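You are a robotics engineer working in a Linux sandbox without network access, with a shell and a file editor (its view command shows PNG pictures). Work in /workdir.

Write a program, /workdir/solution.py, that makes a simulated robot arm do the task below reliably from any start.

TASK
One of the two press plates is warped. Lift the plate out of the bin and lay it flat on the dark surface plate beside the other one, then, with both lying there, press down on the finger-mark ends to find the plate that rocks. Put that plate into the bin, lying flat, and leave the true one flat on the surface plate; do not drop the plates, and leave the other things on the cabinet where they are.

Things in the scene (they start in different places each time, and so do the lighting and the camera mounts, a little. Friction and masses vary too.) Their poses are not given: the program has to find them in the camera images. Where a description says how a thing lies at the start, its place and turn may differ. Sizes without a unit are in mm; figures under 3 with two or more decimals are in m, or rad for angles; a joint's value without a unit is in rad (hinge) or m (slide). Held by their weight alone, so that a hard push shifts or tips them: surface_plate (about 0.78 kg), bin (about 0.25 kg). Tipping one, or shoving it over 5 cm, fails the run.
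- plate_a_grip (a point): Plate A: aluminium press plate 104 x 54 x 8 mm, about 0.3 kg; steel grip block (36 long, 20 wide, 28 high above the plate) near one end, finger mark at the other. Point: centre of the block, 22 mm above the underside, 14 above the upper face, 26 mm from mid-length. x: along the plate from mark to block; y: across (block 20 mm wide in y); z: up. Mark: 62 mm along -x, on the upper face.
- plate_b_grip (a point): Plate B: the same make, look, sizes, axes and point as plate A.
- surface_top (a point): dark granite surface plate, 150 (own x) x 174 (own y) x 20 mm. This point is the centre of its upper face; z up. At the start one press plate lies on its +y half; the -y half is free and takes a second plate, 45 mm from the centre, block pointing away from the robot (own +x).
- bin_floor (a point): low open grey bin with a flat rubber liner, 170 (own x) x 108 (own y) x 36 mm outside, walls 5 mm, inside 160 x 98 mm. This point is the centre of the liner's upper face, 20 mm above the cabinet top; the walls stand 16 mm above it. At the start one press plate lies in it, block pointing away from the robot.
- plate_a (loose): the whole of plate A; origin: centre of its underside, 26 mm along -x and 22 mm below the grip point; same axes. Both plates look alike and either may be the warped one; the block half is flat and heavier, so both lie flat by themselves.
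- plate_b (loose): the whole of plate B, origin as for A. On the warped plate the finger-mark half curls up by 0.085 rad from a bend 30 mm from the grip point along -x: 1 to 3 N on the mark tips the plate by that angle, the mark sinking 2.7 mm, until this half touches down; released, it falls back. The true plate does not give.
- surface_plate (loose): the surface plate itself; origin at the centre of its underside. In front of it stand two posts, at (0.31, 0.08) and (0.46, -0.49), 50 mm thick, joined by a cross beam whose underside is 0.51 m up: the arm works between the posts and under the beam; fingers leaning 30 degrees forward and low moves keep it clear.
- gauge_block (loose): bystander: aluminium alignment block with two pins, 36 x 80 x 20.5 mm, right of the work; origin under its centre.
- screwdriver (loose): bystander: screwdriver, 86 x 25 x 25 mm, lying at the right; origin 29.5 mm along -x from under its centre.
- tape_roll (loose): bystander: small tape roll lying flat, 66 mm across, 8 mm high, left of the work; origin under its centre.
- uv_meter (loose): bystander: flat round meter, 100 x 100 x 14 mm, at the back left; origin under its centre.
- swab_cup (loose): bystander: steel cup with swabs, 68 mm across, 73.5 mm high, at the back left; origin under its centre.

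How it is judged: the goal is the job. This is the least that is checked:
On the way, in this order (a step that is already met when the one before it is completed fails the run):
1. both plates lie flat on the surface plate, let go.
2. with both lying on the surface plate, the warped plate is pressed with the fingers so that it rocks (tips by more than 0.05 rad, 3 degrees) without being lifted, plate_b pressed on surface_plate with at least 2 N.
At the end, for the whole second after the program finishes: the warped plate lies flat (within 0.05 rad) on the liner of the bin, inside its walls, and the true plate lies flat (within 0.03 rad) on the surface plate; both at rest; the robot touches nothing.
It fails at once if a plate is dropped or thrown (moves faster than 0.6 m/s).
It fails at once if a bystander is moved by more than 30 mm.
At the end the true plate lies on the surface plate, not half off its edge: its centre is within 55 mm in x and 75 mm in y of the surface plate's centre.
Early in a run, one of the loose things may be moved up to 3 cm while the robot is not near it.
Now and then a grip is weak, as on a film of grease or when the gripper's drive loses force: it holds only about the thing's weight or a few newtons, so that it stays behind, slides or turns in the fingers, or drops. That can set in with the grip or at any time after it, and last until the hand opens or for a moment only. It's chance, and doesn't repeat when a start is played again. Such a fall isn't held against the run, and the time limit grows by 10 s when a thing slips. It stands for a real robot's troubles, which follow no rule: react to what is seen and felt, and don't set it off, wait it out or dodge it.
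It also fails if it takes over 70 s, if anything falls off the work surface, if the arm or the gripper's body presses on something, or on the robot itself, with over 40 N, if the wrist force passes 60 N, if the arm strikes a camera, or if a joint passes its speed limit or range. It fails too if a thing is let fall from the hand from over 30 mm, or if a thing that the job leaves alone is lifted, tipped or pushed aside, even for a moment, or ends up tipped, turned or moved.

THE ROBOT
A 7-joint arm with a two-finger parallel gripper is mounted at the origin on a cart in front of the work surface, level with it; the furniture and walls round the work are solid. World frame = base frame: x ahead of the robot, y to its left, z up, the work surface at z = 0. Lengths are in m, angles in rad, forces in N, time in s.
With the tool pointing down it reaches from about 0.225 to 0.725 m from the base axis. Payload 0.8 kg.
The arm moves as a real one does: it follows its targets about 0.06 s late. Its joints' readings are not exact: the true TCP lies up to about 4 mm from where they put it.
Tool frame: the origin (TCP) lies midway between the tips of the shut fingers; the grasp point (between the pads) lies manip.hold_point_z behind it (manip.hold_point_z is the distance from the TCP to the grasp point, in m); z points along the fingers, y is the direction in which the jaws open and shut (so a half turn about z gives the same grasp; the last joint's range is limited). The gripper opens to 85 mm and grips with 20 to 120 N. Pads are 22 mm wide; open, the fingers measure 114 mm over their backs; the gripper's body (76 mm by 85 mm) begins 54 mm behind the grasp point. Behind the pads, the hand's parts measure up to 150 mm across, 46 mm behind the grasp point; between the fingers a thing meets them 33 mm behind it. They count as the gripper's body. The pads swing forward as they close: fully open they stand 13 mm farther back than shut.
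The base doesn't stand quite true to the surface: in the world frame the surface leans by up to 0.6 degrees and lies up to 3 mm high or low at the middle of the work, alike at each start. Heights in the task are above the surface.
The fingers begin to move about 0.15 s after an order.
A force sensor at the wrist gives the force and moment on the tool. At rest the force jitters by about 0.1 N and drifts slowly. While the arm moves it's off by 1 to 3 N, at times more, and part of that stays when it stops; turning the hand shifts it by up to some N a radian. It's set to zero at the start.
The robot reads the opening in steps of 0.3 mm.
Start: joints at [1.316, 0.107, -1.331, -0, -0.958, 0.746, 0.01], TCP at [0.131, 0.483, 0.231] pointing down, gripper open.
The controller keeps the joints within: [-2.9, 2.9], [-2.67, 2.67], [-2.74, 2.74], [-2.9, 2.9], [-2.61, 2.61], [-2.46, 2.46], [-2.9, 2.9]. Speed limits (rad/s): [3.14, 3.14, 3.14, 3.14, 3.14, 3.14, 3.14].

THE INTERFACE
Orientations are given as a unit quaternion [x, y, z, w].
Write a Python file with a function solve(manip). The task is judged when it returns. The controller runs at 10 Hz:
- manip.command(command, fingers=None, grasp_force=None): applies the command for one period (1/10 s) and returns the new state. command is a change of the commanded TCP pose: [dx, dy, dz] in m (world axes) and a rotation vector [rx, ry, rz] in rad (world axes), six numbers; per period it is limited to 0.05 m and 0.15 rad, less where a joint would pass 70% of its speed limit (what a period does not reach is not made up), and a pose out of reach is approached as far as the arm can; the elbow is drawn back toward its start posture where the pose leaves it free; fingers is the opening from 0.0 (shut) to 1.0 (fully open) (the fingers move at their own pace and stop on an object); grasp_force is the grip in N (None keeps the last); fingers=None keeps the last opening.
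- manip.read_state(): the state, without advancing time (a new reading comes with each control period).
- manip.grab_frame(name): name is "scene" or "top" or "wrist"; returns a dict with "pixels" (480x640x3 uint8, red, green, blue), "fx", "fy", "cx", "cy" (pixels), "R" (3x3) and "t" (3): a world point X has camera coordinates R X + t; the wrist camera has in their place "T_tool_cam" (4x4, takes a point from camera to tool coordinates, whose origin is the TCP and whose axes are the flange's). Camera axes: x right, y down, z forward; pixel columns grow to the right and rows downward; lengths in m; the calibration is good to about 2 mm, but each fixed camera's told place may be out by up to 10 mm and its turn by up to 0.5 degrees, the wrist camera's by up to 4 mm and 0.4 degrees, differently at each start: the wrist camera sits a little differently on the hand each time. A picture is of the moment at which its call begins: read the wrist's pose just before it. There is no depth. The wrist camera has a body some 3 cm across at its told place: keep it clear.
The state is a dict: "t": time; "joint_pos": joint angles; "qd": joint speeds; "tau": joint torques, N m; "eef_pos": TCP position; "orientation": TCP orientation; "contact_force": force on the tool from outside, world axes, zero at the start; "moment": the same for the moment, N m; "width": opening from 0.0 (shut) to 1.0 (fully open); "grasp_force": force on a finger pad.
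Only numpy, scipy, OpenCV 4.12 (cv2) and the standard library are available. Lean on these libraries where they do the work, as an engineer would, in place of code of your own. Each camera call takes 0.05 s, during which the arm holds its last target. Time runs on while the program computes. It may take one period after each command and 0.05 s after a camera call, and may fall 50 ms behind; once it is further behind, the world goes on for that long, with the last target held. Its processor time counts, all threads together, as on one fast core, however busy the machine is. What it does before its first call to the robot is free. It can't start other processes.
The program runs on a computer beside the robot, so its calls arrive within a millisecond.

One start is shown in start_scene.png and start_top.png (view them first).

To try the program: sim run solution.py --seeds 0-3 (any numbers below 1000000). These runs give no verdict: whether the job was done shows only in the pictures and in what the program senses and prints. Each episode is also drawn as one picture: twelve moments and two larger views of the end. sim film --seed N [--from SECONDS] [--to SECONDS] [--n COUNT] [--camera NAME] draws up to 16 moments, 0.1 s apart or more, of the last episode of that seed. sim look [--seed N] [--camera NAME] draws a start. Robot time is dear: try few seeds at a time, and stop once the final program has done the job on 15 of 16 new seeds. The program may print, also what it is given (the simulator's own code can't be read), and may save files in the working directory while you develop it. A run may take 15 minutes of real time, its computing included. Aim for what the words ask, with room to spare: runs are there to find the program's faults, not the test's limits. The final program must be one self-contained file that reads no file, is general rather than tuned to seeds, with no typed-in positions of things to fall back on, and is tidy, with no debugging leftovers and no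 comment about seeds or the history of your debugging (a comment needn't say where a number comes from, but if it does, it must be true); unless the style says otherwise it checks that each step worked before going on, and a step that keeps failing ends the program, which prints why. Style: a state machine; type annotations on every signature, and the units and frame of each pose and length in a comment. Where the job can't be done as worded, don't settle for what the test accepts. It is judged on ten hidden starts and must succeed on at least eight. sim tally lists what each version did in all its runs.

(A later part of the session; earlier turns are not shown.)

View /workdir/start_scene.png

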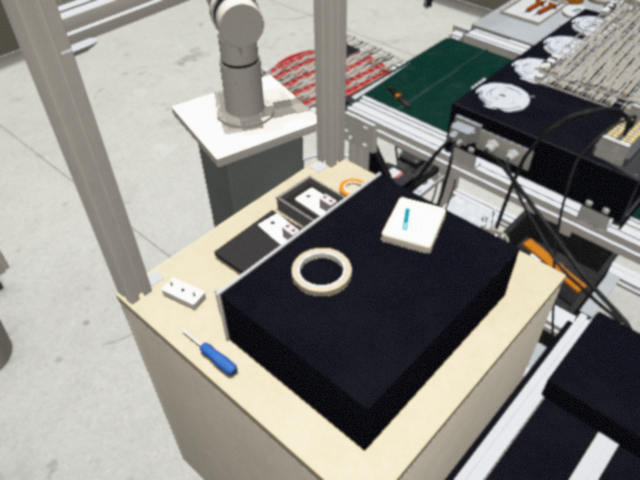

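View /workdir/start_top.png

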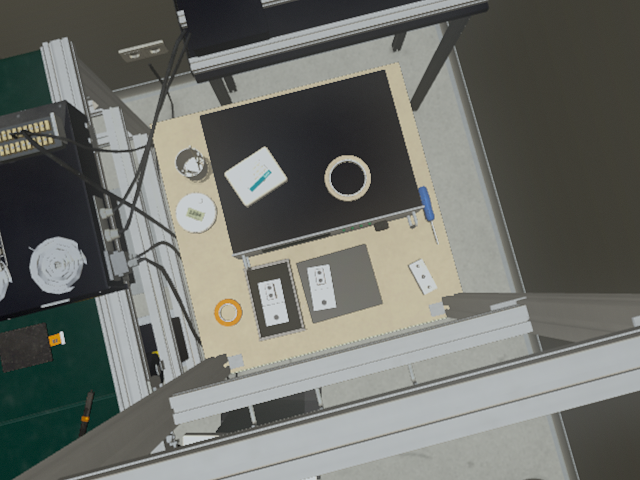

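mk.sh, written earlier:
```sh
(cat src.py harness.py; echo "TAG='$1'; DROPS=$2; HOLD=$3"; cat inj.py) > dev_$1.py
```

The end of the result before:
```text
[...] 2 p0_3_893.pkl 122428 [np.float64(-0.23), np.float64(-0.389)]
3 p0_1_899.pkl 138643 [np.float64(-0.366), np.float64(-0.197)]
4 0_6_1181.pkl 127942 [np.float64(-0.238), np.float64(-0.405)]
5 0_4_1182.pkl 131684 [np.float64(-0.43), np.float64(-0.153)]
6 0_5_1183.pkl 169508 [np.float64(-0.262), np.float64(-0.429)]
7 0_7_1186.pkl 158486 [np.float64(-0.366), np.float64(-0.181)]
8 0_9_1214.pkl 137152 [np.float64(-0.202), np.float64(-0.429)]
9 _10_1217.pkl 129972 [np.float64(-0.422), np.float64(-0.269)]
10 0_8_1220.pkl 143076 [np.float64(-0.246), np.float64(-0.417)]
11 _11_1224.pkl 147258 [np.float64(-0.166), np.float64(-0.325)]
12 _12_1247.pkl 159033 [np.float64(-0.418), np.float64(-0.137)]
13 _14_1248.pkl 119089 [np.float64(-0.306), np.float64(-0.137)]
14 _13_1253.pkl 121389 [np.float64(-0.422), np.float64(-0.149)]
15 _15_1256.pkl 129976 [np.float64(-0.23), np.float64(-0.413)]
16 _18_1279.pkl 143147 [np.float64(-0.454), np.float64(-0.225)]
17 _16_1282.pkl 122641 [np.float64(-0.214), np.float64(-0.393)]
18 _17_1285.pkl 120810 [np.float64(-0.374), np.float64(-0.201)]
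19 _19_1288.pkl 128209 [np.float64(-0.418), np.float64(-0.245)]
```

```bash
cd /workdir; cat src.py harness.py > dev.py; sh mk.sh C "(None,0.13)" 4; (sim run dev.py --seeds 16; sim run dev.py --seeds 12;  sim run dev_C.py --seeds 7) 2>&1; for f in d/r_143147.pkl d/r_143148.pkl d/r_15903[34].pkl; do [ -f $f ] && python3 show.py $f | grep -E 'find|clear|mount|RECOV|bin|surf' | cut -c1-150; done;  python3 show.py d/rC_158487.pkl | awk '$1>33'|cut -c1-170
```

View /workdir/d/a.png

```text
seed 16: ran (43.85 s, 0.05 s of it while the program computed)
  peaks (forces smoothed over 0.04 s; joint_speed as a share of its limit): {'wrist_N': 8.6, 'joint_speed': 0.34}
  printed:
    Pressed, the plate from the surface plate tips by 0.000 rad.
    Pressed, the plate from the bin tips by 0.084 rad.
    The plate that came from the bin is the warped one.
    Done: the warped plate lies in the bin and the true one on the surface plate.
    d/r_143147.pkl
seed 16 drawn, picture: /workdir/pics/film_34_16.png
1 run
seed 12: ran (45.4 s, 0.05 s of it while the program computed)
  peaks (forces smoothed over 0.04 s; joint_speed as a share of its limit): {'wrist_N': 8.03, 'joint_speed': 0.36}
  printed:
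    Pressed, the plate from the surface plate tips by -0.004 rad.
    Pressed, the plate from the bin tips by 0.085 rad.
    The plate that came from the bin is the warped one.
    Done: the warped plate lies in the bin and the true one on the surface plate.
    d/r_159034.pkl
seed 12 drawn, picture: /workdir/pics/film_35_12.png
1 run
seed 7: ran (51.58 s, 1.97 s of it while the program computed)
  peaks (forces smoothed over 0.04 s; joint_speed as a share of its limit): {'wrist_N': 12.84, 'joint_speed': 0.49}
  printed:
    Pressed, the plate from the surface plate tips by -0.001 rad.
    Pressed, the plate from the bin tips by 0.086 rad.
    The plate that came from the bin is the warped one.
    inject drop at 0.138 34.0667
    The plate has shifted by 31 mm in the fingers.
    The plate has left the fingers.
    Stopped: could not get a plate to the bin in 5 tries.
    d/rC_158487.pkl
seed 7 drawn, picture: /workdir/pics/film_36_7.png
1 run
5.30 mount [[-1.2 -0.8 -1.8] [-1.2 -0.8 -1.4] [ 1.9  1.   5.4] [-1.3 -0.8 -1.3]]
   6.65 find     p=[ 547.2 -282.7   14.4] ypr=[174.7   4.8  -2.8] sup=0.93 view=0.98 curl=-0.029
   6.65 surface  p=[ 552.8 -324.1   13.6] ypr=[230.   0.   0.] sup=1.00 view=0.79 curl=0.000
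   8.30 find     p=[ 478.  -100.1   13.5] ypr=[316.2   3.   -2. ] sup=0.94 view=0.99 curl=0.104
   8.30 bin      p=[ 475.  -105.7   15.9] ypr=[290.6   0.    0. ] sup=0.69 view=0.71 curl=0.000
   15.75 surface  p=[ 553.9 -322.7   13.7] ypr=[231.5   0.    0. ] sup=1.00 view=0.43 curl=0.000
   19.20 find     p=[ 563.8 -368.3   13.3] ypr=[149.    4.6  -1.4] sup=0.92 view=0.92 curl=0.103
   19.20 surface  p=[ 553.5 -324.    12.9] ypr=[230.7   0.    0. ] sup=1.00 view=0.84 curl=0.000
   20.05 find     p=[ 547.2 -282.6   14.3] ypr=[175.1   5.3  -4. ] sup=0.92 view=0.98 curl=-0.034
   20.05 surface  p=[ 552.8 -324.1   13.7] ypr=[230.4   0.    0. ] sup=0.92 view=0.68 curl=0.000
   30.20 find     p=[ 563.7 -368.8   13.3] ypr=[103.2   3.2  -0.1] sup=0.92 view=0.92 curl=0.103
   30.20 surface  p=[ 553.4 -324.    13. ] ypr=[230.1   0.    0. ] sup=1.00 view=0.82 curl=0.000
   37.75 bin      p=[ 475.9 -104.8   16.2] ypr=[290.6   0.    0. ] sup=0.69 view=0.44 curl=0.000
   40.90 find     p=[ 476.6 -106.9   13.4] ypr=[286.7   2.7  -4. ] sup=0.94 view=1.00 curl=0.103
   40.90 bin      p=[ 475.8 -106.1   16. ] ypr=[290.2   0.    0. ] sup=0.71 view=0.67 curl=0.000
   42.45 find     p=[ 548.3 -283.1   14.4] ypr=[190.7   5.7  -3.7] sup=0.93 view=0.99 curl=-0.031
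   42.45 surface  p=[ 552.8 -324.1   13.7] ypr=[230.6   0.    0. ] sup=0.97 view=0.70 curl=0.000
clear [ 75.8 102.7  48.2] [18.05, 34.1, 2.7]
5.20 mount [[ 2.2 -0.2 -1.7] [ 2.2 -0.2 -1.5] [ 2.2 -0.3 -1.7] [ 2.1 -0.3 -1.4]]
   6.45 find     p=[ 524.4 -265.9   14.7] ypr=[149.4   3.8   1.9] sup=0.94 view=1.00 curl=-0.021
   6.45 surface  p=[ 528.4 -305.8   13.4] ypr=[210.8   0.    0. ] sup=1.00 view=0.64 curl=0.000
   8.40 find     p=[422.  -42.9  14.3] ypr=[196.7  -0.7   0.3] sup=0.93 view=0.99 curl=0.127
   8.40 bin      p=[424.7 -41.5  16. ] ypr=[203.2   0.    0. ] sup=0.78 view=0.62 curl=0.000
   16.15 surface  p=[ 529.4 -304.8   14. ] ypr=[211.2   0.    0. ] sup=1.00 view=0.43 curl=0.000
   19.50 find     p=[ 539.4 -351.    13.5] ypr=[201.8   1.2   0.1] sup=0.92 view=0.98 curl=0.113
   19.50 surface  p=[ 529.4 -305.6   13. ] ypr=[211.2   0.    0. ] sup=1.00 view=0.84 curl=0.000
   20.45 find     p=[ 524.5 -265.9   14.6] ypr=[148.6   4.    0.9] sup=0.93 view=0.97 curl=-0.027
   20.45 surface  p=[ 528.7 -305.9   13.1] ypr=[210.9   0.    0. ] sup=1.00 view=0.68 curl=0.000
   30.70 find     p=[ 539.4 -351.4   13.5] ypr=[160.4   2.3   1. ] sup=0.92 view=0.98 curl=0.116
   30.70 surface  p=[ 529.3 -305.7   13.1] ypr=[211.5   0.    0. ] sup=1.00 view=0.77 curl=0.000
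   38.60 bin      p=[432.2 -39.   16.2] ypr=[203.9   0.    0. ] sup=0.85 view=0.47 curl=0.000
   41.95 find     p=[426.4 -42.6  14.2] ypr=[198.8  -0.7   0.4] sup=0.93 view=0.98 curl=0.117
   41.95 bin      p=[425.8 -41.8  15.8] ypr=[202.3   0.    0. ] sup=0.77 view=0.65 curl=0.000
   44.00 find     p=[ 524.3 -266.3   14.9] ypr=[153.7   4.2   1.2] sup=0.93 view=0.97 curl=-0.021
   44.00 surface  p=[ 528.8 -305.8   13.1] ypr=[210.7   0.    0. ] sup=1.00 view=0.68 curl=0.000
clear [ 92.1 111.7  48.2] [26.05, 34.5, 2.7]
   34.58 grip     p=[ 460.7 -184.5   24.2] ypr=[166.1 -10.9 -88.2] sup=0.74 view=0.44 curl=0.000 rel=[-24.   -1.  -29.1] [-12.8  -9.2 -87.9] grip=[-24.1   0.3 -13.4]
34.58 RECOVER 1
   34.95 grip     p=[ 460.1 -182.9   20.4] ypr=[ 140.   -36.6 -329. ] sup=0.78 view=0.43 curl=0.000 rel=[-24.3  -8.2 -32.9] [ -42.   -35.4 -329.6] grip=[-24.1   0.3 -13.4
34.95 CARRY 1
35.25 RECOVER 1
35.35 RELEASE 1
36.15 LOOK 1
   37.46 find     p=[ 452.1 -148.     3.8] ypr=[ 287.4   21.1 -402.3] sup=0.84 view=0.90 curl=0.104
   37.46 bin      p=[461.3 -60.   13.7] ypr=[264.2   0.    0. ] sup=0.85 view=1.00 curl=0.000
37.46 GRASP 1
38.96 RELEASE 1
39.36 LOOK 1
   40.67 find     p=[ 454.4 -150.     4. ] ypr=[ 316.9    9.8 -422.6] sup=0.87 view=1.00 curl=0.102
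   40.67 bin      p=[464.3 -60.4  14. ] ypr=[300.4   0.    0. ] sup=0.85 view=1.00 curl=0.000
40.67 GRASP 1
42.17 RELEASE 1
42.57 LOOK 1
   43.86 find     p=[ 460.4 -154.3    5.6] ypr=[ 387.7   12.2 -484.5] sup=0.86 view=1.00 curl=0.099
   43.86 bin      p=[470.8 -61.6  14. ] ypr=[372.5   0.    0. ] sup=0.89 view=1.00 curl=0.000
43.86 GRASP 1
45.36 RELEASE 1
45.76 LOOK 1
   47.01 find     p=[ 463.3 -155.     6. ] ypr=[ 407.2   -2.  -499. ] sup=0.80 view=1.00 curl=0.093
   47.01 bin      p=[474.3 -61.4  14. ] ypr=[391.7   0.    0. ] sup=0.86 view=1.00 curl=0.000
47.01 GRASP 1
48.51 RELEASE 1
48.91 LOOK 1
   50.17 find     p=[ 464.4 -155.3    6.1] ypr=[ 407.4   15.9 -505.4] sup=0.84 view=1.00 curl=0.088
   50.17 bin      p=[477.1 -60.8  14. ] ypr=[396.7   0.    0. ] sup=0.86 view=1.00 curl=0.000
50.17 GRASP 1
clear [113.3 104.   48.2] [2.6167, 32.6667, 2.7167]
```

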